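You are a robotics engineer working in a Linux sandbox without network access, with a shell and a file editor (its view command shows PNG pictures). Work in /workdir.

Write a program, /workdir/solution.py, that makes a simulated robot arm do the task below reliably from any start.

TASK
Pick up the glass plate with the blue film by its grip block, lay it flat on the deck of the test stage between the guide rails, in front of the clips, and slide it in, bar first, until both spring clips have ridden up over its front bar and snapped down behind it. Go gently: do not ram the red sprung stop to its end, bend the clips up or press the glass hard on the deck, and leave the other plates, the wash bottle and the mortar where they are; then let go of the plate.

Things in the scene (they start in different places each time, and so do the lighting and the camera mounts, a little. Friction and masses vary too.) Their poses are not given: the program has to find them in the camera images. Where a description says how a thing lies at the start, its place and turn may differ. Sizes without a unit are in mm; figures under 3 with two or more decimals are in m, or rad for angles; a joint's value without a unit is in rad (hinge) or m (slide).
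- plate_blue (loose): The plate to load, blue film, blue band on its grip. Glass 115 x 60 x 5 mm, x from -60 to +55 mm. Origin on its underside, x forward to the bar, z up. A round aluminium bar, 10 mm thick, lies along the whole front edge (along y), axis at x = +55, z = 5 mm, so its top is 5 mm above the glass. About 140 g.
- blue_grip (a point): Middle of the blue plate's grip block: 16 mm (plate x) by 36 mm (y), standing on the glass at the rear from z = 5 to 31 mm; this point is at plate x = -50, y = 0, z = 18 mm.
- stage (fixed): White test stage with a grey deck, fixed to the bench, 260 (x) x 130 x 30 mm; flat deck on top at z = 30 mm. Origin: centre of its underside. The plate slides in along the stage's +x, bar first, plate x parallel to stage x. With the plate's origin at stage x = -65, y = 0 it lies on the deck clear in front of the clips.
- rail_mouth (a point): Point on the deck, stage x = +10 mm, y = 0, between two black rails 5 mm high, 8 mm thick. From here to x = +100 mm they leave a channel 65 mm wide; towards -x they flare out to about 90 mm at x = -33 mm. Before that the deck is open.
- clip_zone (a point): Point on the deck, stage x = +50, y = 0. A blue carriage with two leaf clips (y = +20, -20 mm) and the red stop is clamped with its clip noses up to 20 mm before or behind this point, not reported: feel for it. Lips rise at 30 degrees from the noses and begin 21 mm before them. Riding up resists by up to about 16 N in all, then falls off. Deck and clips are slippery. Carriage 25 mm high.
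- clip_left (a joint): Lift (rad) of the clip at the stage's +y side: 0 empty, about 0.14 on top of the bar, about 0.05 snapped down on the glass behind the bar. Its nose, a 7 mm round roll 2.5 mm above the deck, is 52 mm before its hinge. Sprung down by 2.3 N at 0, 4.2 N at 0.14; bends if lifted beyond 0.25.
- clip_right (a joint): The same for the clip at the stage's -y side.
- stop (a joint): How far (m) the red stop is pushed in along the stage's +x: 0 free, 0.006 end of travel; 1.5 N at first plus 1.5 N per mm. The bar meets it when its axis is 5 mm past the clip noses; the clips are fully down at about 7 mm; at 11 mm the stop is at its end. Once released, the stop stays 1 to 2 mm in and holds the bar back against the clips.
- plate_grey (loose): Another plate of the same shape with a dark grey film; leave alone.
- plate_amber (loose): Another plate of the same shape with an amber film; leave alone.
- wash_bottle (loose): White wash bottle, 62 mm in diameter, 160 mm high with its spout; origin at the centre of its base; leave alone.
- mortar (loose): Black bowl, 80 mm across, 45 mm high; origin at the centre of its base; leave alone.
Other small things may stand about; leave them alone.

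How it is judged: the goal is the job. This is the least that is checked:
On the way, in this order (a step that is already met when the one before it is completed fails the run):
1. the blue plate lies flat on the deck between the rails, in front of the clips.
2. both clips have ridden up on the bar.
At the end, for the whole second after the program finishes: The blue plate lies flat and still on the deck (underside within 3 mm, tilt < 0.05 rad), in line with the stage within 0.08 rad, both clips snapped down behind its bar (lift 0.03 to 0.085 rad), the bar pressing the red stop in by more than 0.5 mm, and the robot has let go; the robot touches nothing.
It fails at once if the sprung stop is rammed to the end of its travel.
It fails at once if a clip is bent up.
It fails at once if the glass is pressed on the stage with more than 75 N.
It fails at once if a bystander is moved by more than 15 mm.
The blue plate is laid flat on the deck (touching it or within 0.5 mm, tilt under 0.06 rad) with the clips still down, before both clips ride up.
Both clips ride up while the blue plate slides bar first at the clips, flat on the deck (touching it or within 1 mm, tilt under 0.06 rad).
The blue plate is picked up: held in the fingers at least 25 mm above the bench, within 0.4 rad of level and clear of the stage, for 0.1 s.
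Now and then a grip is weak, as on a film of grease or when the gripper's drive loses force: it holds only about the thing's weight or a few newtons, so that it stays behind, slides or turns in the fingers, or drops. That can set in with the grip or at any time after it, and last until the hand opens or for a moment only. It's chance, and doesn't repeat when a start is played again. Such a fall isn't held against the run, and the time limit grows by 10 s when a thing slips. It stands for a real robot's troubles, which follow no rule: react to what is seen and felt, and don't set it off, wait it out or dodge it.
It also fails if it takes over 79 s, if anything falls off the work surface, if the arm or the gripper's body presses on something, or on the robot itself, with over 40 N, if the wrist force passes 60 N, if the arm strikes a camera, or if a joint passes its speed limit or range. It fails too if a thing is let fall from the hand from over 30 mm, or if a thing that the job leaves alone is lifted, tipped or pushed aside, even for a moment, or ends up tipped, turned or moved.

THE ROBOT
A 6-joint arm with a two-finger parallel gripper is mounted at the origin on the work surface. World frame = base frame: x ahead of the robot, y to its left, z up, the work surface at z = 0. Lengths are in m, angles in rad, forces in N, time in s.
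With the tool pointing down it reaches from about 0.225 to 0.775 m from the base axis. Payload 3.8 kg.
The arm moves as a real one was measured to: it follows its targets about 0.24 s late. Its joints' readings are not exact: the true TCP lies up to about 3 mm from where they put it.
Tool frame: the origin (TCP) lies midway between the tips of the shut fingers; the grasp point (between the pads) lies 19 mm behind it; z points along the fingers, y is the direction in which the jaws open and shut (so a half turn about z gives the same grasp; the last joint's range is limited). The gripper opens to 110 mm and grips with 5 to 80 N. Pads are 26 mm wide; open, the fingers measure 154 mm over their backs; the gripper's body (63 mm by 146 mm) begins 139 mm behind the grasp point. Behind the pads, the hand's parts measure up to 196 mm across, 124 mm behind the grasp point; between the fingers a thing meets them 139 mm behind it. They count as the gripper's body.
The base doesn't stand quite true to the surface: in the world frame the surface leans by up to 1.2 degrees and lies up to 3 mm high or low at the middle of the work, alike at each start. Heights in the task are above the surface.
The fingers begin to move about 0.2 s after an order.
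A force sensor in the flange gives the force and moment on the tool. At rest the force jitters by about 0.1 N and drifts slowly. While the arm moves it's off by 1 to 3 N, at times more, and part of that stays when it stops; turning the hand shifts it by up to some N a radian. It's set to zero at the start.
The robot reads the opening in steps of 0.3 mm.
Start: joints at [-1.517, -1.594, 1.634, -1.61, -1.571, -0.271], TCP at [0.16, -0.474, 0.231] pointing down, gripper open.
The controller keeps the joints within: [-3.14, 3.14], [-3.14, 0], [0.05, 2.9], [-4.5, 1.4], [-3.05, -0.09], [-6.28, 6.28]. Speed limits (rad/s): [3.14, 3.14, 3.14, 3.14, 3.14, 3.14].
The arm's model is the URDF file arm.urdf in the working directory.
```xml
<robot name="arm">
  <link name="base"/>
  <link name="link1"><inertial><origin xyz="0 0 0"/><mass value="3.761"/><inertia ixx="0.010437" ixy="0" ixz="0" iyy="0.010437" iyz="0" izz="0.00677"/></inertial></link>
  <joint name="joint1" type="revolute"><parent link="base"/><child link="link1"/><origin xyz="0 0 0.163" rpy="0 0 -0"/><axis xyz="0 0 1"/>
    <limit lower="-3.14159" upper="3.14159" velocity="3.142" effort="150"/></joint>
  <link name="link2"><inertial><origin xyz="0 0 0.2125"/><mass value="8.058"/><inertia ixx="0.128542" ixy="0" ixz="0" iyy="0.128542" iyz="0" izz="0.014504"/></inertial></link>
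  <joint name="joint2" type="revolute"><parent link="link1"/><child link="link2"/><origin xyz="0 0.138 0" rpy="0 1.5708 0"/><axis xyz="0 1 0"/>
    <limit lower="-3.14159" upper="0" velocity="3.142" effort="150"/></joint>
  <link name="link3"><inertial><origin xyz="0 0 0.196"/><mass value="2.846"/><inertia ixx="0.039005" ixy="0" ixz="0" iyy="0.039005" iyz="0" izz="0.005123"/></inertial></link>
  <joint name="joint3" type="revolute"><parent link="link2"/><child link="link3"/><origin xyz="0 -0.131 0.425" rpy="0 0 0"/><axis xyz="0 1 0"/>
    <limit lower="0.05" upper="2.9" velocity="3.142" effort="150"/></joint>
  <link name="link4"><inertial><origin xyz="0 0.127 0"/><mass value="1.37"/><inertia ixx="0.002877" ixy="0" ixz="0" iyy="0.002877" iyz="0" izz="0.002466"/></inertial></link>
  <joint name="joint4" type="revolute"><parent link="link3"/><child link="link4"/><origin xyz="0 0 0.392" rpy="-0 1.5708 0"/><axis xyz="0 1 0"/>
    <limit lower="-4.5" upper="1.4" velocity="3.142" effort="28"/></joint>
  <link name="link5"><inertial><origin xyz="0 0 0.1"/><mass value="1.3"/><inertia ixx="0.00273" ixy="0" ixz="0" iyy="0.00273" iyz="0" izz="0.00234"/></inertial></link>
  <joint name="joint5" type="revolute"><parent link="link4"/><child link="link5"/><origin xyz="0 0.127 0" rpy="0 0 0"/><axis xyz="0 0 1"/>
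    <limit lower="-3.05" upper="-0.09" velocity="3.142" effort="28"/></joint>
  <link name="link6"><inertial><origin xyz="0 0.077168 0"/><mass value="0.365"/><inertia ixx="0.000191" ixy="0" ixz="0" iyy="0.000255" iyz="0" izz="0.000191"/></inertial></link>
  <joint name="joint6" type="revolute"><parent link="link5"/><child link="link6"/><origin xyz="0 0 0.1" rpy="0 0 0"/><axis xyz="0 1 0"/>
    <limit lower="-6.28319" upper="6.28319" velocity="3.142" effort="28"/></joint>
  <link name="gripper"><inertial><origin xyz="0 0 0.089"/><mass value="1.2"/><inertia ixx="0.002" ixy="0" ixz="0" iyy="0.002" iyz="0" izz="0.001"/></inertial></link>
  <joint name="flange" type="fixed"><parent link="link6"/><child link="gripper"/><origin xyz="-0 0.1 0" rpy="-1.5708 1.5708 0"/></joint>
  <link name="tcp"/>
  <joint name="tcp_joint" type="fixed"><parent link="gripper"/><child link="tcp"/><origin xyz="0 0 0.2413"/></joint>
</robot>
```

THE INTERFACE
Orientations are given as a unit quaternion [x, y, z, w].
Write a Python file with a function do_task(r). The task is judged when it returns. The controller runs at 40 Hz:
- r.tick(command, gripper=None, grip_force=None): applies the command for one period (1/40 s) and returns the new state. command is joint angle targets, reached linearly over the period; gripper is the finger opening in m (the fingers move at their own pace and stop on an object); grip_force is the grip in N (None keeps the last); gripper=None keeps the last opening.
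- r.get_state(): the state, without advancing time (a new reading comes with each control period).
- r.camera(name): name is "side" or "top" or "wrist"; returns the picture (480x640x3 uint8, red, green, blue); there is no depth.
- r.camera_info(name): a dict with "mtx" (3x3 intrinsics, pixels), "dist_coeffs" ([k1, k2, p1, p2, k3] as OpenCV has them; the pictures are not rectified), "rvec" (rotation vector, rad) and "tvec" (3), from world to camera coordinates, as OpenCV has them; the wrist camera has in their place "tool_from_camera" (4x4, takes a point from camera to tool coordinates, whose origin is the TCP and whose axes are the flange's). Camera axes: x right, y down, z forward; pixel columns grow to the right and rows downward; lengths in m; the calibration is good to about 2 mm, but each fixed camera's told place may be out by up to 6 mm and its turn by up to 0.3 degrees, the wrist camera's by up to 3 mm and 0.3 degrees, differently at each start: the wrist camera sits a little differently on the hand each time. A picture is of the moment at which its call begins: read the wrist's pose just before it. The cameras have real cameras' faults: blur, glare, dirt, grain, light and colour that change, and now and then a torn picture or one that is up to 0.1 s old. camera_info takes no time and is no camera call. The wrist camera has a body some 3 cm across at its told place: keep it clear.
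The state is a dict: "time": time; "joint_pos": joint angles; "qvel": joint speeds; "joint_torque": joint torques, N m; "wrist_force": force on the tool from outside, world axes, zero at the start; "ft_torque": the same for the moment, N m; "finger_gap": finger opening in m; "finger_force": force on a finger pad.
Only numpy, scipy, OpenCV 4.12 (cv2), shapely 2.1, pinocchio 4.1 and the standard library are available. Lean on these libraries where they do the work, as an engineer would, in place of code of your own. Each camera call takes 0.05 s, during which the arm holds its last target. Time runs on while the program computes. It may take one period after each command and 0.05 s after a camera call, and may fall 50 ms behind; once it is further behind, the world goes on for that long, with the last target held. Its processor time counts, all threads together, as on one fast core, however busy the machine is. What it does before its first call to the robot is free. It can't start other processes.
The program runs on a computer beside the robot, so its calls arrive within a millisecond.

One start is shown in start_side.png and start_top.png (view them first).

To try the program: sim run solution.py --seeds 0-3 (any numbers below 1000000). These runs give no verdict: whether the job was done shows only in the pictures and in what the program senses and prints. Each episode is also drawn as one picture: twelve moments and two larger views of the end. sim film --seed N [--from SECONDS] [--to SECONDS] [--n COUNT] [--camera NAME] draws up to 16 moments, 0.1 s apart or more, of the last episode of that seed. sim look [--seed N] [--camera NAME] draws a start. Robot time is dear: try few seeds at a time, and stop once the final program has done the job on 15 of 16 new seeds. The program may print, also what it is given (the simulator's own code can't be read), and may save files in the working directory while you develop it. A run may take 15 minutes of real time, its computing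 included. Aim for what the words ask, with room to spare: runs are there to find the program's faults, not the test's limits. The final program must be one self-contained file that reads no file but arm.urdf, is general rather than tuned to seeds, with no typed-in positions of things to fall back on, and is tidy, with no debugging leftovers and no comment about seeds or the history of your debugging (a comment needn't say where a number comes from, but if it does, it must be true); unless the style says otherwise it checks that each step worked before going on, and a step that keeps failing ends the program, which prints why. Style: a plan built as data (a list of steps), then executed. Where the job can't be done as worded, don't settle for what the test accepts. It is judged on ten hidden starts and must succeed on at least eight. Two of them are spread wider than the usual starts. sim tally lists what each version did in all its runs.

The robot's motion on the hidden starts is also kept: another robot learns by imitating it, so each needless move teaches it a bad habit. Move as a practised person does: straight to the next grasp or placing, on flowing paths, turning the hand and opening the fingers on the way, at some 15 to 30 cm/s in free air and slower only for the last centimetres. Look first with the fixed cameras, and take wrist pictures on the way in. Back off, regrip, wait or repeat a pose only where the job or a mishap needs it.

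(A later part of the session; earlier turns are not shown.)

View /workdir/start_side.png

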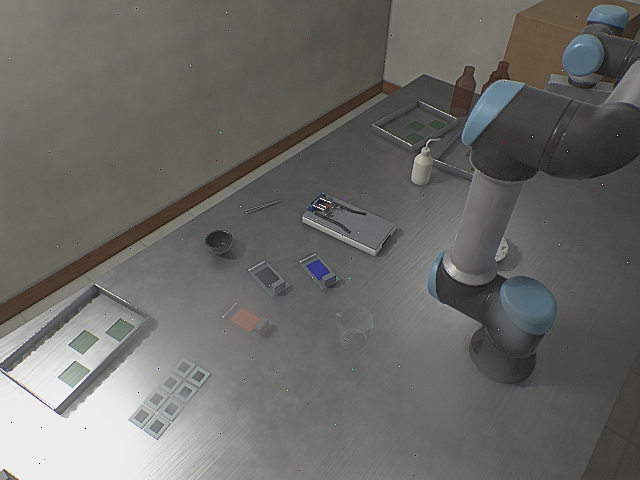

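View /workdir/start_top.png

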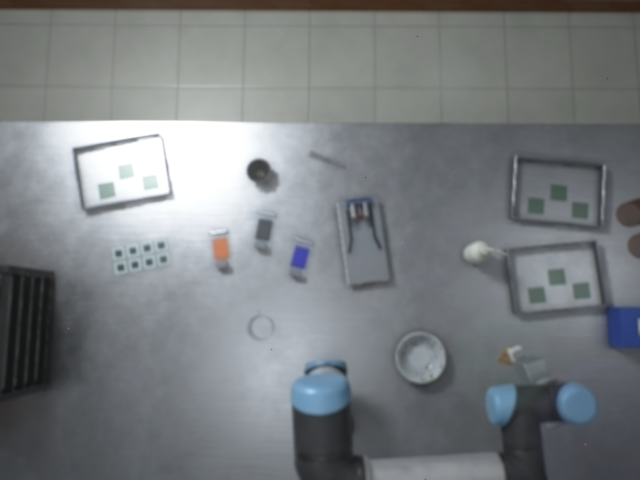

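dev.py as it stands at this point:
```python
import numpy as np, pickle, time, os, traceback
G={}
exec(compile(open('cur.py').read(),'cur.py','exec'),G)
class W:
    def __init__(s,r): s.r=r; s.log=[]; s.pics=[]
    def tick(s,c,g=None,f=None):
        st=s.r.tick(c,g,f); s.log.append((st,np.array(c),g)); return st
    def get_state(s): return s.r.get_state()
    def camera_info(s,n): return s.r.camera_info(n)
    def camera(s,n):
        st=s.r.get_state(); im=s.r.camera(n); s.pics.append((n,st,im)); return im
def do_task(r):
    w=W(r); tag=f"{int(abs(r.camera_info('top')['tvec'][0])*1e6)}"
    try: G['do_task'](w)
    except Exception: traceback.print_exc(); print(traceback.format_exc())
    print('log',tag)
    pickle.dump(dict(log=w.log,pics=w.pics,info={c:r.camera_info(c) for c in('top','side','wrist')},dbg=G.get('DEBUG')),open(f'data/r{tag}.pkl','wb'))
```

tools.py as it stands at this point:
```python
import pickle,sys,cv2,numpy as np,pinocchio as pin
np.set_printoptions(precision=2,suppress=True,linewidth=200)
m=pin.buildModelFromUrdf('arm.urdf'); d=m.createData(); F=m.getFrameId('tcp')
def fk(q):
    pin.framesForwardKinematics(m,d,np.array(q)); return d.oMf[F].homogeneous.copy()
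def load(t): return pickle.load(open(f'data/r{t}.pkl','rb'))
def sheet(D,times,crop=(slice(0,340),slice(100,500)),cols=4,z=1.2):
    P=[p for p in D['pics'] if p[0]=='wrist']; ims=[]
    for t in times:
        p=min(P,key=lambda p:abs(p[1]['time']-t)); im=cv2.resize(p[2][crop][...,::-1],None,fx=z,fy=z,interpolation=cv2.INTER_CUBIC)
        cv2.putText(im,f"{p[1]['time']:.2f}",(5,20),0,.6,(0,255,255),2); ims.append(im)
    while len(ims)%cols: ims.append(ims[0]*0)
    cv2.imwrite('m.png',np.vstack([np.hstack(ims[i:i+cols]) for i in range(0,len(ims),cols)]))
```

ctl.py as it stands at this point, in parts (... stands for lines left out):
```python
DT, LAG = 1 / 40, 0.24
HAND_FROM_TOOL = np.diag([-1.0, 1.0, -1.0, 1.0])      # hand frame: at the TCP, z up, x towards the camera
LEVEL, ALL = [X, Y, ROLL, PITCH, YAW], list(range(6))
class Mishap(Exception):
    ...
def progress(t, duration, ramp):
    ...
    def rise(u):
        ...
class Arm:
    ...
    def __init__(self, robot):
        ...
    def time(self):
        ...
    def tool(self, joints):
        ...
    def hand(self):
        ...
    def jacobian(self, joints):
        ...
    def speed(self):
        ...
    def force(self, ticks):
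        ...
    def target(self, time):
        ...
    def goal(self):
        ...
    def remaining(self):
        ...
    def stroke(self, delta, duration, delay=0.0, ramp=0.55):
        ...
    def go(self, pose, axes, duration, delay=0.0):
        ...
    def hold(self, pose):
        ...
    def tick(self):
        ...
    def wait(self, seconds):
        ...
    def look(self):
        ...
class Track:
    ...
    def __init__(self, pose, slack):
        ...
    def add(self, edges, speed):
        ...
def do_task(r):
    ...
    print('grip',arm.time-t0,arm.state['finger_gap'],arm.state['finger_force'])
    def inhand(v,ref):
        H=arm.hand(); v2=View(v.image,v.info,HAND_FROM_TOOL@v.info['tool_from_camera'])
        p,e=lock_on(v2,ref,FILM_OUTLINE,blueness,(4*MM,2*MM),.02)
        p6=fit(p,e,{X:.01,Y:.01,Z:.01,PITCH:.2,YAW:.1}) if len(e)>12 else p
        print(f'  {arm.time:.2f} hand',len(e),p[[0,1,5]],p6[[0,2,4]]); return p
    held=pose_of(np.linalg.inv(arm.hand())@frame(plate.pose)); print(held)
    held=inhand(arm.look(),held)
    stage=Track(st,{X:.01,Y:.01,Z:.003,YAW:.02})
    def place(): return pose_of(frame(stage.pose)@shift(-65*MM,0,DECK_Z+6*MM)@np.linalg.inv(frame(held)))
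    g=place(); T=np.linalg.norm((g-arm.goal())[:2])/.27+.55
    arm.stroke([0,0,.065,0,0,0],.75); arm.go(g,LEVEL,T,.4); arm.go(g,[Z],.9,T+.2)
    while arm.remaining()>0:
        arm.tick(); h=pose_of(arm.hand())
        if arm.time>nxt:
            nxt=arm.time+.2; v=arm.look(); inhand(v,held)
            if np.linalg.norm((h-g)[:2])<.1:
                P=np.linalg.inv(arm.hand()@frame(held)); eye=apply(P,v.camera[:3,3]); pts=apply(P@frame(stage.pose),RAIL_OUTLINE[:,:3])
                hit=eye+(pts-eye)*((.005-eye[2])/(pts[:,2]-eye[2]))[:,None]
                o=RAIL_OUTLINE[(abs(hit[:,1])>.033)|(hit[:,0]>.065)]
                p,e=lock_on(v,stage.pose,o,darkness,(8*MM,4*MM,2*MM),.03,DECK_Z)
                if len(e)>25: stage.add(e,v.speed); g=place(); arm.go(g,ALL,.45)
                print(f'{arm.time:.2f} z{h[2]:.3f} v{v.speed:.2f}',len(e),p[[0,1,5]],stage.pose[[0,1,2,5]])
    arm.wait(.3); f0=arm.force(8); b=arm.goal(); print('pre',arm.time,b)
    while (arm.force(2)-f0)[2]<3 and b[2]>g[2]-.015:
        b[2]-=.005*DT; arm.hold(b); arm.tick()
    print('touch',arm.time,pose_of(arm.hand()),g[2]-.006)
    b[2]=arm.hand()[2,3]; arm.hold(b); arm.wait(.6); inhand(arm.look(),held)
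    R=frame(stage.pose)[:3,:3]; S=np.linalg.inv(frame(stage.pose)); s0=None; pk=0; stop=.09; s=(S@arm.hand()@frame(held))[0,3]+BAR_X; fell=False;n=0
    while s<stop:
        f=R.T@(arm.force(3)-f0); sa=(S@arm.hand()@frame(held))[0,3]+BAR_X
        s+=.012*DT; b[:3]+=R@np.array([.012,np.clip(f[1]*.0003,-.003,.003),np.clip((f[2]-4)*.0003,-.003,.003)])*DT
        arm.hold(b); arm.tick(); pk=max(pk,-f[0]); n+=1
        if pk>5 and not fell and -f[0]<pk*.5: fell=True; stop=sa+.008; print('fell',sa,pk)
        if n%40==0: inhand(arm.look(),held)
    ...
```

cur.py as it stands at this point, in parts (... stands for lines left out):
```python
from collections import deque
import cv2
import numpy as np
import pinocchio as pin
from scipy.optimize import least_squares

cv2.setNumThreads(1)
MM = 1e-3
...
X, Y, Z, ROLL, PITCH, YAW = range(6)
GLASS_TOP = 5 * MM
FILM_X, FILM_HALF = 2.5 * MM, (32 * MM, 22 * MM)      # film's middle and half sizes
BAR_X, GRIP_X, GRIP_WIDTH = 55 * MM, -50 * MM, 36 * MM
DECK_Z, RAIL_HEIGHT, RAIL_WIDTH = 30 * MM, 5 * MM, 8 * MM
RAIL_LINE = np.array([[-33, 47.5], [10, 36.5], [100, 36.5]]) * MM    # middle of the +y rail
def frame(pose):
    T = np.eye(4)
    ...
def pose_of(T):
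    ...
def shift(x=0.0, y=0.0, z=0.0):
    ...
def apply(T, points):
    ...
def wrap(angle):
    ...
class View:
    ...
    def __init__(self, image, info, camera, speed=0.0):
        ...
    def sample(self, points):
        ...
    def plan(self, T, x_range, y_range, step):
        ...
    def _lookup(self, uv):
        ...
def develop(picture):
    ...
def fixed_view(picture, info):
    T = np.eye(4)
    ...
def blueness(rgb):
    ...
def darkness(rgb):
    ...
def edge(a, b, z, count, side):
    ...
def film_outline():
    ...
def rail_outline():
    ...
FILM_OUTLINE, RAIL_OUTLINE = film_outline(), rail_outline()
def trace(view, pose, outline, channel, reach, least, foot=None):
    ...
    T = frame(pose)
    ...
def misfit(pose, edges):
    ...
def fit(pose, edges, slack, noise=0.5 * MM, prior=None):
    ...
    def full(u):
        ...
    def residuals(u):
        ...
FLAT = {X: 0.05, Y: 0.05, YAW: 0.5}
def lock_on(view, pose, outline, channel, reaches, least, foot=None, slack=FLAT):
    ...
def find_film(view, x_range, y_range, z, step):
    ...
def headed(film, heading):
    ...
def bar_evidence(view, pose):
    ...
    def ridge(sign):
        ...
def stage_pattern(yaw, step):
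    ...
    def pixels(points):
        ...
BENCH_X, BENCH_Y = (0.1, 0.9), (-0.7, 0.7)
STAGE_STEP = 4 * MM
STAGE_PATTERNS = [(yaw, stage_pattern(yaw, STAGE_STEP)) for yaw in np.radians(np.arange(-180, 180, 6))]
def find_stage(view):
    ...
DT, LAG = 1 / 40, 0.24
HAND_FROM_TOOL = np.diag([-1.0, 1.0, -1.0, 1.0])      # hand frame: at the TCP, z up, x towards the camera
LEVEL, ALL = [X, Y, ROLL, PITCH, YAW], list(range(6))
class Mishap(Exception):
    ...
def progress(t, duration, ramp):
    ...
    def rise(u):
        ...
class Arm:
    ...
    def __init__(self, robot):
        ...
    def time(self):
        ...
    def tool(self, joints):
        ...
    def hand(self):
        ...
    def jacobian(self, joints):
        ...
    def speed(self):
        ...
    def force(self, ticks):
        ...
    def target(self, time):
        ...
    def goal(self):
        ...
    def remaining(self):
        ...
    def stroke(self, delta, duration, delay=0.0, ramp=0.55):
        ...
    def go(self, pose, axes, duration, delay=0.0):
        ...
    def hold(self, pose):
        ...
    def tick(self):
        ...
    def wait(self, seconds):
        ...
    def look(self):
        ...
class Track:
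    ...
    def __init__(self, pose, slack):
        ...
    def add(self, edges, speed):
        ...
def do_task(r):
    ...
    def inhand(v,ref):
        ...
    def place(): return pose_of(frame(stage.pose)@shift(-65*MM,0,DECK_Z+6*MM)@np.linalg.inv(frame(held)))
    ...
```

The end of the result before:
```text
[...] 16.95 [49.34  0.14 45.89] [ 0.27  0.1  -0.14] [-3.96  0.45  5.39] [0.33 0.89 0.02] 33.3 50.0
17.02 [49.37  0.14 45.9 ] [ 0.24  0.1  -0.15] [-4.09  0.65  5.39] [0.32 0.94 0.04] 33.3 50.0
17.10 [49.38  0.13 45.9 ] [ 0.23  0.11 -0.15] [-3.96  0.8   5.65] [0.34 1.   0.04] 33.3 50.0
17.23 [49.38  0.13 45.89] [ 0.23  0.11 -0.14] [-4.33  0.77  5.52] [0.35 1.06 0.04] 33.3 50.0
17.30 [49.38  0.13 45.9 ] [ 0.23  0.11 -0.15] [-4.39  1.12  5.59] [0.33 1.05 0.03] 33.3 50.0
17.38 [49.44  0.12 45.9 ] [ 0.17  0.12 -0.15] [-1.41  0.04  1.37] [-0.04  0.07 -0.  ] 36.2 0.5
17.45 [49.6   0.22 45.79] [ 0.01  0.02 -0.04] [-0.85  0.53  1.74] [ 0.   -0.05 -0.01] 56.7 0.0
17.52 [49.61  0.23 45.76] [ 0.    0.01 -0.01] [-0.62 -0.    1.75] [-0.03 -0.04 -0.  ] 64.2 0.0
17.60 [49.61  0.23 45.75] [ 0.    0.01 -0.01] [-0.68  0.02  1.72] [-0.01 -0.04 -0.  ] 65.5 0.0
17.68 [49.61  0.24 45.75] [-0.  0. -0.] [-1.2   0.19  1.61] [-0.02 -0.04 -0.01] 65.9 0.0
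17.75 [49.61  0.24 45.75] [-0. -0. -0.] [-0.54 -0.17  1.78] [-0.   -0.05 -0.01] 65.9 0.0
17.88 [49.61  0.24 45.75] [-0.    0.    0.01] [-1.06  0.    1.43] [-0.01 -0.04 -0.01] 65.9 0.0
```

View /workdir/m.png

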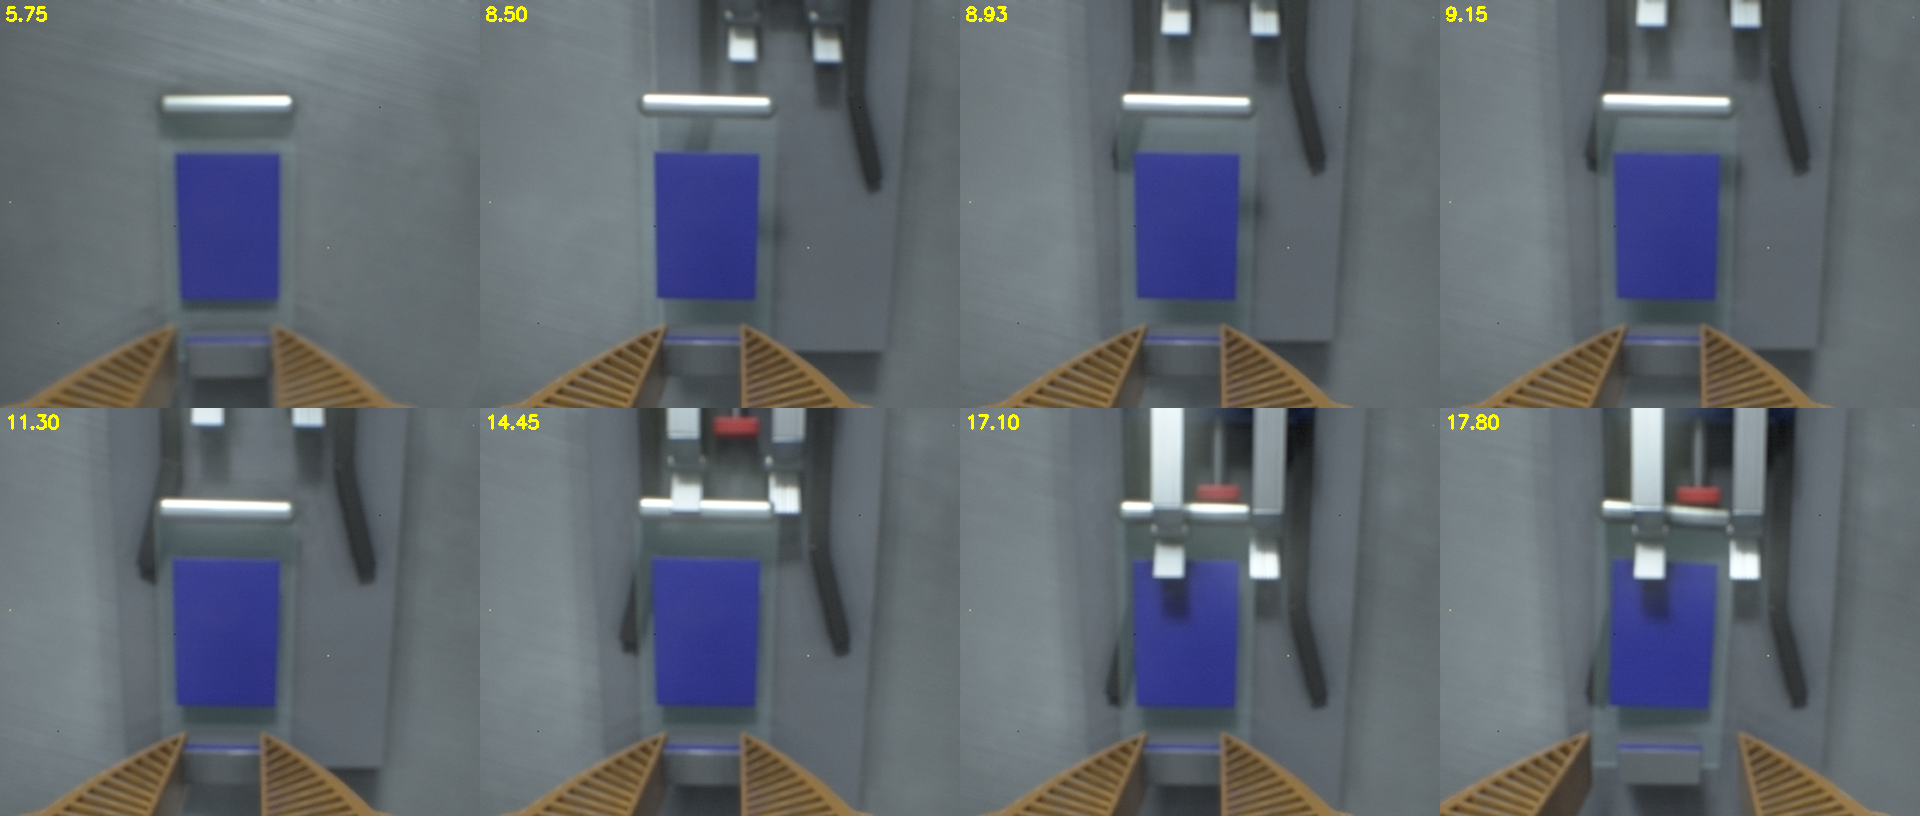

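```bash
cd /workdir; cat >> vis.py <<'E'


def hidden_by_plate(view, plate, points):
    """Which points lie behind the plate (a frame) or the fingers, as the camera sees it."""
    inverse = np.linalg.inv(plate)
    eye, points = apply(inverse, view.camera[:3, 3]), apply(inverse, points)
    hit = eye + (points - eye) * ((GLASS_TOP - eye[2]) / (points[..., 2:] - eye[2]))
    return ((np.abs(hit[..., 1]) < 32 * MM) & (hit[..., 0] < BAR_X + 7 * MM)) | (hit[..., 0] < GRIP_X + 15 * MM)


def match_rails(view, stage, plate, reach):
    """Shift the stage pose by up to `reach` to where both rails match dark bands best: (quality, pose)."""
    T = frame(stage) @ shift(z=DECK_Z + RAIL_HEIGHT / 2)
    xs, ys = np.arange(-45, 61) * MM, np.arange(-60, 61) * MM
    margin = np.array([-reach, reach])
    dark = darkness(view.plan(T, xs[[0, -1]] + margin, ys[[0, -1]] + margin, MM))
    rows, cols = np.indices(dark.shape)
    points = np.stack([xs[0] - reach + cols * MM, ys[0] - reach + rows * MM, 0 * rows], axis=-1)
    seen = np.isfinite(dark) & ~hidden_by_plate(view, plate, apply(T, points))
    ridges = cv2.morphologyEx(np.where(seen, dark, 9).astype(np.float32), cv2.MORPH_OPEN, np.ones((19, 1), np.uint8))
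    ridges = np.where(seen, np.minimum(dark - ridges, 1.0), 0).astype(np.float32)
    away = np.abs(np.abs(ys)[:, None] - np.interp(xs, *RAIL_LINE.T))
    rail = (away < RAIL_WIDTH / 2) & (xs > RAIL_LINE[0, 0])
    flank = (away < RAIL_WIDTH) & ~rail
    weight = np.where(xs < RAIL_LINE[1, 0], 1.0, 0.4)
    pattern = ((rail - 0.5 * flank) * weight / np.sum(rail * weight)).astype(np.float32)
    _, quality, _, (col, row) = cv2.minMaxLoc(cv2.matchTemplate(ridges, pattern, cv2.TM_CCORR))
    return quality, pose_of(frame(stage) @ shift(col * MM - reach, row * MM - reach))
E
python - <<'E'
s=open('ctl.py').read()
s=s.replace("stage=Track(st,","st[:3]+=plate.pose[:3]-plate.prior[:3]; print('st',st)\n    stage=Track(st,")
a=s.index("                P=np.linalg.inv(arm.hand()@frame(held)); eye"); b=s.index("                if len(e)>25: stage.add")
s=s[:a]+"""                P=arm.hand()@frame(held); qq,p=match_rails(v,stage.pose,P,16*MM); print('   match',qq,p[[0,1,5]])
                o=RAIL_OUTLINE[~hidden_by_plate(v,P,apply(frame(p),RAIL_OUTLINE[:,:3]+RAIL_OUTLINE[:,3:]*2*MM))]
                p,e=lock_on(v,p,o,darkness,(2.5*MM,2*MM),.02,DECK_Z,{X:.003,Y:.003,YAW:.015})
"""+s[b:]
s=s.replace("""        if arm.time>nxt:
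            nxt=arm.time+.2; v=arm.look(); inhand(v,held)""","""        if arm.time>nxt and arm.time<tend:
            nxt=arm.time+.2; v=arm.look()""").replace("arm.go(g,[Z],.9,T+.2)","arm.go(g,[Z],.9,T+.2); tend=arm.time+arm.remaining()-.2")
s=s.replace("    held=inhand(arm.look(),held)","    arm.wait(.1); held=inhand(arm.look(),held)").replace("if n%40==0: inhand(arm.look(),held)","if n%40==0: arm.look()")
open('ctl.py','w').write(s)
E
(echo "from collections import deque"; cat vis.py ctl.py) > cur.py; sim run dev.py --seeds 2-5 | cut -c1-170
```

```text
seed 2: ran (21.44 s, 0.19 s of it while the program computed)
  peaks (forces smoothed over 0.04 s; joint_speed as a share of its limit): {'wrist_N': 12.17, 'joint_speed': 0.31}
  printed:
    0.5351832710529125 [0.5327 0.3567 0.     0.     0.     0.1234] 0.8973860144615173 [ 0.6127 -0.0904  0.      0.      0.     -0.2497]
    3.37 z0.144 v0.30 q0.39 34 [0.523  0.3523 0.1166] [0.523  0.3522 0.0002 0.1163] bar 0.259
    3.59 z0.137 v0.25 q0.46 39 [0.5256 0.3635 0.1094] [ 0.5243  0.3615 -0.0014  0.084 ] bar 0.247
    3.77 z0.129 v0.10 q0.50 24 [0.5232 0.3526 0.104 ] [ 0.5243  0.3615 -0.0014  0.084 ] bar 0.226
    4.04 z0.110 v0.14 q0.51 31 [0.5225 0.3529 0.1274] [0.5236 0.3539 0.002  0.0856] bar 0.229
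    4.27 z0.079 v0.16 q0.53 40 [0.523  0.353  0.1019] [0.5234 0.3534 0.0028 0.0946] bar 0.239
    4.49 z0.046 v0.14 q0.53 40 [0.5232 0.3528 0.1009] [0.5234 0.3531 0.0033 0.0967] bar 0.245
    grip 0.3250000000000002 0.033252000000000004 51.51955023407936
    [ 0.05   -0.     -0.011  -0.      0.      0.0001]
      5.47 hand 40 [ 0.0499 -0.0009  0.0113] [ 0.0504 -0.0081 -0.0647]
    st [ 0.6033 -0.0939  0.0033  0.      0.     -0.2497]
       match 0.19442029297351837 [ 0.5968 -0.0912 -0.2497]
    7.84 z0.079 v0.23 26 [ 0.5979 -0.0928 -0.2424] [ 0.5985 -0.0931  0.0032 -0.2498]
       match 0.1815209537744522 [ 0.5968 -0.0916 -0.2498]
    8.02 z0.079 v0.09 21 [ 0.5981 -0.0913 -0.2523] [ 0.5985 -0.0931  0.0032 -0.2498]
       match 0.1619262546300888 [ 0.5946 -0.0921 -0.2498]
    8.29 z0.075 v0.04 34 [ 0.5962 -0.0925 -0.2764] [ 0.5969 -0.0925  0.0018 -0.2652]
       match 0.16832482814788818 [ 0.5937 -0.0927 -0.2652]
    8.49 z0.066 v0.06 31 [ 0.5961 -0.0925 -0.2799] [ 0.5968 -0.0925  0.0016 -0.2679]
    pre 9.2417 [ 0.4863 -0.0607  0.0487  0.     -0.     -0.2793]
    touch 10.8667 [ 0.4864 -0.0607  0.0417  0.     -0.     -0.2792] 0.04265438959990061
      11.47 hand 40 [ 0.05   -0.0009  0.0111] [ 0.0503 -0.0087 -0.0523]
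    fell 0.053757491948907804 11.41741715283292
      18.34 hand 35 [ 0.0499 -0.0008  0.0131] [ 0.0503 -0.0087 -0.0627]
      19.04 hand 36 [ 0.0507 -0.0017  0.0332] [ 0.0511 -0.009  -0.0642]
    log 1759
seed 3: ran (18.45 s, 0.25 s of it while the program computed)
  peaks (forces smoothed over 0.04 s; joint_speed as a share of its limit): {'wrist_N': 12.02, 'joint_speed': 0.26}
  printed:
    0.5163541831441212 [0.5613 0.1373 0.     0.     0.     0.0695] 0.8367958068847656 [ 0.5798 -0.1434  0.      0.      0.      0.0485]
    2.80 z0.148 v0.30 q0.46 30 [0.5609 0.1411 0.0582] [0.5608 0.1408 0.0002 0.059 ] bar 0.238
    3.02 z0.139 v0.26 q0.49 34 [0.5607 0.1418 0.0503] [0.5607 0.1415 0.0004 0.054 ] bar 0.202
    3.25 z0.130 v0.13 q0.52 40 [0.5607 0.1417 0.0564] [0.5607 0.1416 0.001  0.0566] bar 0.244
    3.48 z0.112 v0.12 q0.53 40 [0.5606 0.1417 0.0611] [0.5607 0.1416 0.0016 0.0573] bar 0.277
    3.70 z0.082 v0.16 q0.53 40 [0.5608 0.1416 0.0604] [0.5608 0.1416 0.002  0.0577] bar 0.262
    3.92 z0.049 v0.15 q0.54 40 [0.561  0.1414 0.0593] [0.5608 0.1415 0.0022 0.058 ] bar 0.282
    grip 0.3250000000000002 0.033252000000000004 51.562187522649765
    [ 0.05  -0.    -0.011 -0.    -0.    -0.   ]
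      4.90 hand 40 [ 0.0503 -0.0004  0.0037] [ 0.0508 -0.0075 -0.0687]
    st [ 0.5794 -0.1391  0.0022  0.      0.      0.0485]
       match 0.19300846755504608 [ 0.5764 -0.1403  0.0485]
    6.78 z0.078 v0.22 23 [ 0.5789 -0.1405  0.0613] [ 0.5794 -0.1391  0.0022  0.0485]
       match 0.1865948587656021 [ 0.5774 -0.1402  0.0485]
    7.00 z0.078 v0.08 24 [ 0.5802 -0.1395  0.0295] [ 0.5794 -0.1391  0.0022  0.0485]
       match 0.17725636065006256 [ 0.5755 -0.1413  0.0485]
    7.28 z0.074 v0.04 40 [ 0.5789 -0.1397  0.0392] [ 0.579  -0.1396  0.0012  0.0419]
       match 0.18586046993732452 [ 0.5751 -0.1417  0.0419]
    7.45 z0.063 v0.06 23 [ 0.5783 -0.1399  0.0428] [ 0.579  -0.1396  0.0012  0.0419]
    pre 8.05 [ 0.4638 -0.1438  0.0482  0.      0.      0.0381]
    touch 9.7 [ 0.4638 -0.1438  0.0411  0.0001  0.0001  0.0381] 0.042247507103546064
      10.30 hand 40 [ 0.0502 -0.0004 -0.0005] [ 0.0509 -0.0065 -0.0689]
    fell 0.03242690926601906 11.882860841379351
      15.35 hand 36 [ 0.0501 -0.0005  0.0035] [ 0.0508 -0.0066 -0.0692]
      16.05 hand 36 [ 0.0513 -0.0007  0.0088] [ 0.0519 -0.0067 -0.0731]
    log 20462
seed 4: ran (25.07 s, 0.33 s of it while the program computed)
  peaks (forces smoothed over 0.04 s; joint_speed as a share of its limit): {'wrist_N': 2.1, 'joint_speed': 0.29}
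  printed:
    0.45277112896280175 [0.5457 0.2938 0.     0.     0.     0.3328] 0.8801189661026001 [ 0.6004 -0.0982  0.      0.      0.     -0.2589]
    3.30 z0.145 v0.30 q0.43 39 [0.5496 0.2939 0.3212] [0.5495 0.2938 0.0003 0.3275] bar 0.263
    3.52 z0.137 v0.25 q0.49 38 [0.5499 0.2942 0.3242] [0.5497 0.2941 0.0003 0.3236] bar 0.243
    3.75 z0.129 v0.12 q0.52 40 [0.5501 0.2947 0.3191] [0.55   0.2945 0.0003 0.3235] bar 0.294
    3.98 z0.110 v0.13 q0.52 40 [0.551  0.295  0.3274] [ 0.5503  0.2948 -0.0005  0.3253] bar 0.311
    4.20 z0.079 v0.16 q0.52 40 [0.5502 0.2947 0.3271] [ 0.5503  0.2947 -0.0002  0.3258] bar 0.315
    4.42 z0.045 v0.15 q0.53 40 [0.5504 0.2946 0.3257] [0.5503 0.2947 0.0001 0.3261] bar 0.305
    grip 0.3250000000000002 0.033252000000000004 50.81111066043377
    [ 0.05  -0.    -0.011 -0.    -0.    -0.   ]
      5.40 hand 40 [ 0.0502 -0.0005  0.0065] [ 0.0506 -0.0082 -0.0554]
    st [ 0.605  -0.0973  0.0001  0.      0.     -0.2589]
       match 0.3756570518016815 [ 0.5991 -0.1081 -0.2589]
    7.33 z0.076 v0.28 35 [ 0.5981 -0.108  -0.2632] [ 0.5989 -0.1077  0.0004 -0.2593]
       match 0.2598111033439636 [ 0.6046 -0.0979 -0.2593]
    7.50 z0.076 v0.22 24 [ 0.6058 -0.0994 -0.2444] [ 0.5989 -0.1077  0.0004 -0.2593]
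       match 0.2487122267484665 [ 0.6043 -0.0988 -0.2593]
    7.78 z0.076 v0.11 26 [ 0.6056 -0.0985 -0.2467] [ 0.605  -0.0998  0.0075 -0.2504]
       match 0.23116044700145721 [ 0.5997 -0.1005 -0.2504]
    8.00 z0.072 v0.04 33 [ 0.6047 -0.1018 -0.2409] [ 0.6048 -0.1017  0.0071 -0.2432]
       match 0.2503816783428192 [ 0.599  -0.1002 -0.2432]
    8.22 z0.064 v0.04 32 [ 0.6044 -0.1018 -0.2455] [ 0.6047 -0.1018  0.007  -0.2427]
    pre 8.975 [ 0.493  -0.0733  0.054   0.      0.     -0.2492]
    touch 11.975 [ 0.493  -0.0733  0.0402  0.      0.     -0.2492] 0.04803952937120778
      12.57 hand 0 [ 0.0502 -0.0005  0.0065] [ 0.0502 -0.011  -0.    ]
      21.98 hand 0 [ 0.0502 -0.0005  0.0065] [ 0.0502 -0.011  -0.    ]
      22.68 hand 0 [ 0.0502 -0.0005  0.0065] [ 0.0502 -0.011  -0.    ]
    log 21115
seed 5: ran (19.45 s, 0.23 s of it while the program computed)
  peaks (forces smoothed over 0.04 s; joint_speed as a share of its limit): {'wrist_N': 14.54, 'joint_speed': 0.29}
  printed:
    0.3543988473303625 [ 0.5596  0.3273  0.      0.      0.     -0.1354] 0.7955255508422852 [ 0.6254  0.0078  0.      0.      0.     -0.1241]
    3.38 z0.145 v0.30 q0.49 30 [ 0.563   0.3236 -0.1403] [ 0.563   0.3233  0.0002 -0.1378] bar 0.466
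    3.60 z0.137 v0.26 q0.53 30 [ 0.5636  0.3245 -0.121 ] [ 0.5633  0.324   0.0002 -0.1263] bar 0.419
    3.83 z0.130 v0.11 q0.55 40 [ 0.5678  0.334  -0.1303] [ 0.5668  0.3336 -0.0012 -0.1518] bar 0.400
    4.00 z0.112 v0.12 q0.56 21 [ 0.563   0.3251 -0.1434] [ 0.5668  0.3336 -0.0012 -0.1518] bar 0.396
    4.28 z0.081 v0.17 q0.56 32 [ 0.5635  0.3254 -0.1181] [ 0.5651  0.3266  0.0004 -0.169 ] bar 0.391
    4.50 z0.046 v0.15 q0.57 40 [ 0.5638  0.3251 -0.1368] [ 0.5647  0.3256  0.0017 -0.1593] bar 0.398
    grip 0.3250000000000002 0.033252000000000004 51.0944040119648
    [ 0.05   -0.     -0.011  -0.     -0.      0.0001]
      5.47 hand 40 [ 0.0494 -0.0008  0.0143] [ 0.05   -0.0072 -0.063 ]
    st [ 0.6305  0.0061  0.0017  0.      0.     -0.1241]
       match 0.21289531886577606 [ 0.6223  0.0051 -0.1241]
    7.35 z0.078 v0.26 22 [ 0.6194  0.0055 -0.1344] [ 0.6305  0.0061  0.0017 -0.1241]
       match 0.22174394130706787 [ 0.6252  0.0038 -0.1241]
    7.62 z0.078 v0.14 29 [ 0.6263  0.0044 -0.1404] [ 0.626   0.0044  0.002  -0.1302]
       match 0.22350893914699554 [ 0.6238  0.0027 -0.1302]
    7.80 z0.076 v0.04 20 [ 0.6252  0.0038 -0.1217] [ 0.626   0.0044  0.002  -0.1302]
       match 0.19536365568637848 [ 0.6146  0.0018 -0.1302]
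    8.03 z0.068 v0.06 23 [ 0.6107  0.0029 -0.1057] [ 0.626   0.0044  0.002  -0.1302]
    pre 8.65 [ 0.5128  0.0207  0.049   0.      0.     -0.1445]
    touch 10.525 [ 0.5127  0.0207  0.0407 -0.      0.0001 -0.1445] 0.042975058304572857
      11.12 hand 40 [ 0.0494 -0.0008  0.0127] [ 0.0499 -0.0076 -0.0599]
    fell 0.03437265099283576 14.905643993004281
      16.35 hand 36 [ 0.0493 -0.0008  0.0169] [ 0.0499 -0.0079 -0.0555]
      17.05 hand 37 [ 0.0498 -0.0007  0.0176] [ 0.0503 -0.0078 -0.066 ]
    log 21002
seed 2 drawn, picture: /workdir/pics/film_10_2.png
seed 3 drawn, picture: /workdir/pics/film_10_3.png
seed 4 drawn, picture: /workdir/pics/film_10_4.png
seed 5 drawn, picture: /workdir/pics/film_10_5.png
4 run
```

```bash
cd /workdir; python -c "
from tools import *
o=[]
for t,ts in ((1759,[8.02,8.49,11.47,19.04]),(20462,[7,7.45,10.3,16.05]),(21002,[7.62,8.03,11.12,17.05]),(21115,[7.78,8.0,8.22,12.57])):
  sheet(load(t),ts); o.append(cv2.imread('m.png'))
cv2.imwrite('m.png',np.vstack(o))
D=load(21115)
for s,c,g in D['log']:
  if 7.5<s['time']<9.3: print('%.2f'%s['time'],fk(s['joint_pos'])[:3,3]*1e3,s['wrist_force'],s['ft_torque'],'%.1f %.1f'%(s['finger_gap']*1e3,s['finger_force']))
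"; sim film --seed 4 --from 7.8 --to 9.3 --n 12
```

View /workdir/m.png

```text
7.58 [495.19 -38.62  76.08] [ 4.46 -2.15 -0.05] [-0.23 -0.13 -0.03] 19.9 0.0
7.60 [494.84 -42.87  76.08] [ 5.04 -2.04  0.24] [-0.25 -0.14 -0.05] 19.9 0.0
7.62 [494.46 -46.74  76.09] [ 5.2  -1.53 -0.03] [-0.11 -0.17 -0.05] 19.9 0.0
7.65 [494.   -50.42  76.09] [ 4.53 -0.82  0.01] [-0.13 -0.13 -0.03] 19.9 0.0
7.67 [493.48 -53.9   76.06] [ 4.75 -1.31  0.19] [-0.14 -0.12 -0.04] 19.9 0.0
7.70 [492.93 -57.14  76.02] [ 5.12 -1.34  0.19] [-0.14 -0.14 -0.03] 19.9 0.0
7.72 [492.36 -60.09  75.93] [ 4.69 -1.29 -0.31] [-0.14 -0.13 -0.03] 19.9 0.0
7.80 [490.75 -67.07  75.34] [ 5.13 -1.91 -0.15] [-0.17 -0.12 -0.04] 19.9 0.0
7.83 [490.28 -68.8   75.05] [ 4.91 -2.08  0.01] [-0.13 -0.11 -0.04] 19.9 0.0
7.85 [489.89 -70.27  74.71] [ 4.54 -1.43  0.73] [-0.11 -0.1  -0.03] 19.9 0.0
7.88 [489.58 -71.53  74.24] [ 5.   -1.48  0.18] [-0.12 -0.1  -0.02] 19.9 0.0
7.90 [489.3  -72.57  73.61] [ 4.36 -0.87  0.41] [-0.1  -0.11 -0.03] 19.9 0.0
7.92 [489.07 -73.42  72.86] [ 3.99 -0.81  0.47] [-0.08 -0.08 -0.02] 19.9 0.0
7.95 [488.88 -74.09  72.  ] [ 4.13 -0.28  0.3 ] [-0.08 -0.09 -0.03] 19.9 0.0
8.03 [488.71 -75.18  69.11] [ 4.28 -1.25  0.31] [-0.08 -0.11 -0.03] 19.9 0.0
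8.05 [488.74 -75.31  68.17] [ 4.47 -1.37 -0.19] [-0.06 -0.1  -0.02] 19.9 0.0
8.07 [488.85 -75.31  67.27] [ 3.92 -1.93  0.06] [-0.09 -0.08 -0.02] 19.9 0.0
8.10 [489.07 -75.18  66.37] [ 3.65 -2.13 -0.04] [-0.1  -0.09 -0.03] 19.9 0.0
8.12 [489.38 -74.96  65.47] [ 4.13 -2.14  0.02] [-0.09 -0.09 -0.03] 19.9 0.0
8.15 [489.74 -74.65  64.58] [ 4.26 -1.58  0.42] [-0.05 -0.12 -0.03] 19.9 0.0
8.18 [490.12 -74.28  63.69] [ 4.08 -1.65  0.19] [-0.04 -0.13 -0.04] 19.9 0.0
8.25 [491.28 -73.17  61.21] [ 4.45 -1.07  0.97] [-0.   -0.14 -0.03] 19.9 0.0
8.28 [491.6  -72.87  60.47] [ 4.27 -1.    0.33] [-0.02 -0.14 -0.03] 19.9 0.0
8.30 [491.89 -72.61  59.79] [ 3.87 -0.62  0.87] [ 0.   -0.13 -0.04] 19.9 0.0
8.32 [492.14 -72.45  59.12] [ 3.72 -0.77  0.43] [-0.   -0.12 -0.03] 19.9 0.0
8.35 [492.35 -72.36  58.47] [ 4.2  -1.02  0.08] [-0.   -0.14 -0.02] 19.9 0.0
8.38 [492.51 -72.32  57.85] [ 4.68 -1.17 -0.23] [-0.03 -0.15 -0.03] 19.9 0.0
8.40 [492.64 -72.33  57.29] [ 4.36 -0.92 -0.04] [-0.01 -0.14 -0.04] 19.9 0.0
8.43 [492.74 -72.37  56.78] [ 3.76 -1.    0.05] [-0.02 -0.12 -0.03] 19.9 0.0
8.45 [492.82 -72.45  56.34] [ 3.83 -1.17 -0.39] [-0.04 -0.12 -0.02] 19.9 0.0
8.47 [492.87 -72.56  55.95] [ 4.   -1.33 -0.06] [-0.04 -0.11 -0.03] 19.9 0.0
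8.50 [492.92 -72.65  55.63] [ 3.79 -1.2  -0.03] [-0.04 -0.12 -0.02] 19.9 0.0
8.53 [492.96 -72.72  55.36] [ 4.26 -1.38 -0.39] [-0.02 -0.14 -0.03] 19.9 0.0
8.55 [492.99 -72.78  55.13] [ 4.69 -1.48 -0.28] [-0.04 -0.14 -0.05] 19.9 0.0
8.57 [493.01 -72.85  54.94] [ 4.35 -1.65 -0.38] [-0.04 -0.13 -0.05] 19.9 0.0
8.60 [493.02 -72.91  54.77] [ 4.33 -1.99 -0.23] [-0.06 -0.13 -0.03] 19.9 0.0
8.62 [493.03 -72.96  54.65] [ 4.56 -1.91  0.07] [-0.06 -0.11 -0.03] 19.9 0.0
8.65 [493.04 -73.01  54.53] [ 4.66 -2.09  0.09] [-0.06 -0.13 -0.04] 19.9 0.0
8.68 [493.04 -73.06  54.44] [ 4.37 -2.08  0.18] [-0.04 -0.13 -0.03] 19.9 0.0
8.70 [493.04 -73.09  54.37] [ 4.63 -1.89 -0.09] [-0.06 -0.13 -0.04] 19.9 0.0
8.72 [493.04 -73.13  54.31] [ 4.39 -1.99  0.26] [-0.04 -0.12 -0.04] 19.9 0.0
8.75 [493.04 -73.16  54.26] [ 4.39 -1.85 -0.16] [-0.07 -0.11 -0.05] 19.9 0.0
8.78 [493.04 -73.18  54.22] [ 4.48 -2.02  0.22] [-0.06 -0.11 -0.03] 19.9 0.0
8.80 [493.04 -73.2   54.18] [ 4.59 -1.96  0.2 ] [-0.08 -0.11 -0.06] 19.9 0.0
8.82 [493.04 -73.22  54.16] [ 4.31 -2.43  0.06] [-0.07 -0.13 -0.04] 19.9 0.0
8.85 [493.04 -73.23  54.14] [ 4.19 -2.12  0.04] [-0.07 -0.12 -0.04] 19.9 0.0
8.88 [493.03 -73.24  54.12] [ 4.4  -2.55  0.01] [-0.07 -0.14 -0.06] 19.9 0.0
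8.90 [493.03 -73.25  54.11] [ 4.43 -2.22  0.31] [-0.06 -0.13 -0.04] 19.9 0.0
8.93 [493.03 -73.26  54.09] [ 4.23 -2.36  0.37] [-0.06 -0.12 -0.04] 19.9 0.0
8.95 [493.03 -73.27  54.09] [ 4.3  -2.32  0.57] [-0.08 -0.12 -0.05] 19.9 0.0
8.97 [493.03 -73.27  54.08] [ 4.23 -2.53  0.27] [-0.06 -0.14 -0.06] 19.9 0.0
9.00 [493.03 -73.27  54.07] [ 4.5  -2.48  0.08] [-0.07 -0.13 -0.04] 19.9 0.0
9.03 [493.03 -73.28  54.06] [ 4.1  -2.01  0.15] [-0.06 -0.12 -0.04] 19.9 0.0
9.05 [493.03 -73.28  54.05] [ 3.93 -2.03  0.38] [-0.08 -0.12 -0.04] 19.9 0.0
9.07 [493.03 -73.28  54.04] [ 4.38 -2.61  0.02] [-0.06 -0.12 -0.04] 19.9 0.0
9.10 [493.03 -73.29  54.02] [ 4.49 -2.12  0.57] [-0.08 -0.12 -0.04] 19.9 0.0
9.12 [493.03 -73.29  53.98] [ 4.49 -2.29  0.49] [-0.05 -0.13 -0.04] 19.9 0.0
9.15 [493.04 -73.29  53.93] [ 4.41 -1.65  0.56] [-0.06 -0.12 -0.04] 19.9 0.0
9.18 [493.04 -73.29  53.87] [ 4.37 -1.92  0.6 ] [-0.05 -0.13 -0.05] 19.9 0.0
9.20 [493.03 -73.29  53.8 ] [ 4.16 -1.72  0.86] [-0.05 -0.13 -0.04] 19.9 0.0
9.22 [493.03 -73.29  53.72] [ 4.75 -2.09  1.26] [-0.05 -0.12 -0.03] 19.9 0.0
9.25 [493.03 -73.29  53.63] [ 4.3  -1.81  0.76] [-0.05 -0.11 -0.03] 19.9 0.0
9.28 [493.03 -73.29  53.54] [ 4.03 -2.09  0.58] [-0.05 -0.12 -0.05] 19.9 0.0
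picture: /workdir/pics/part_0_4.png
```

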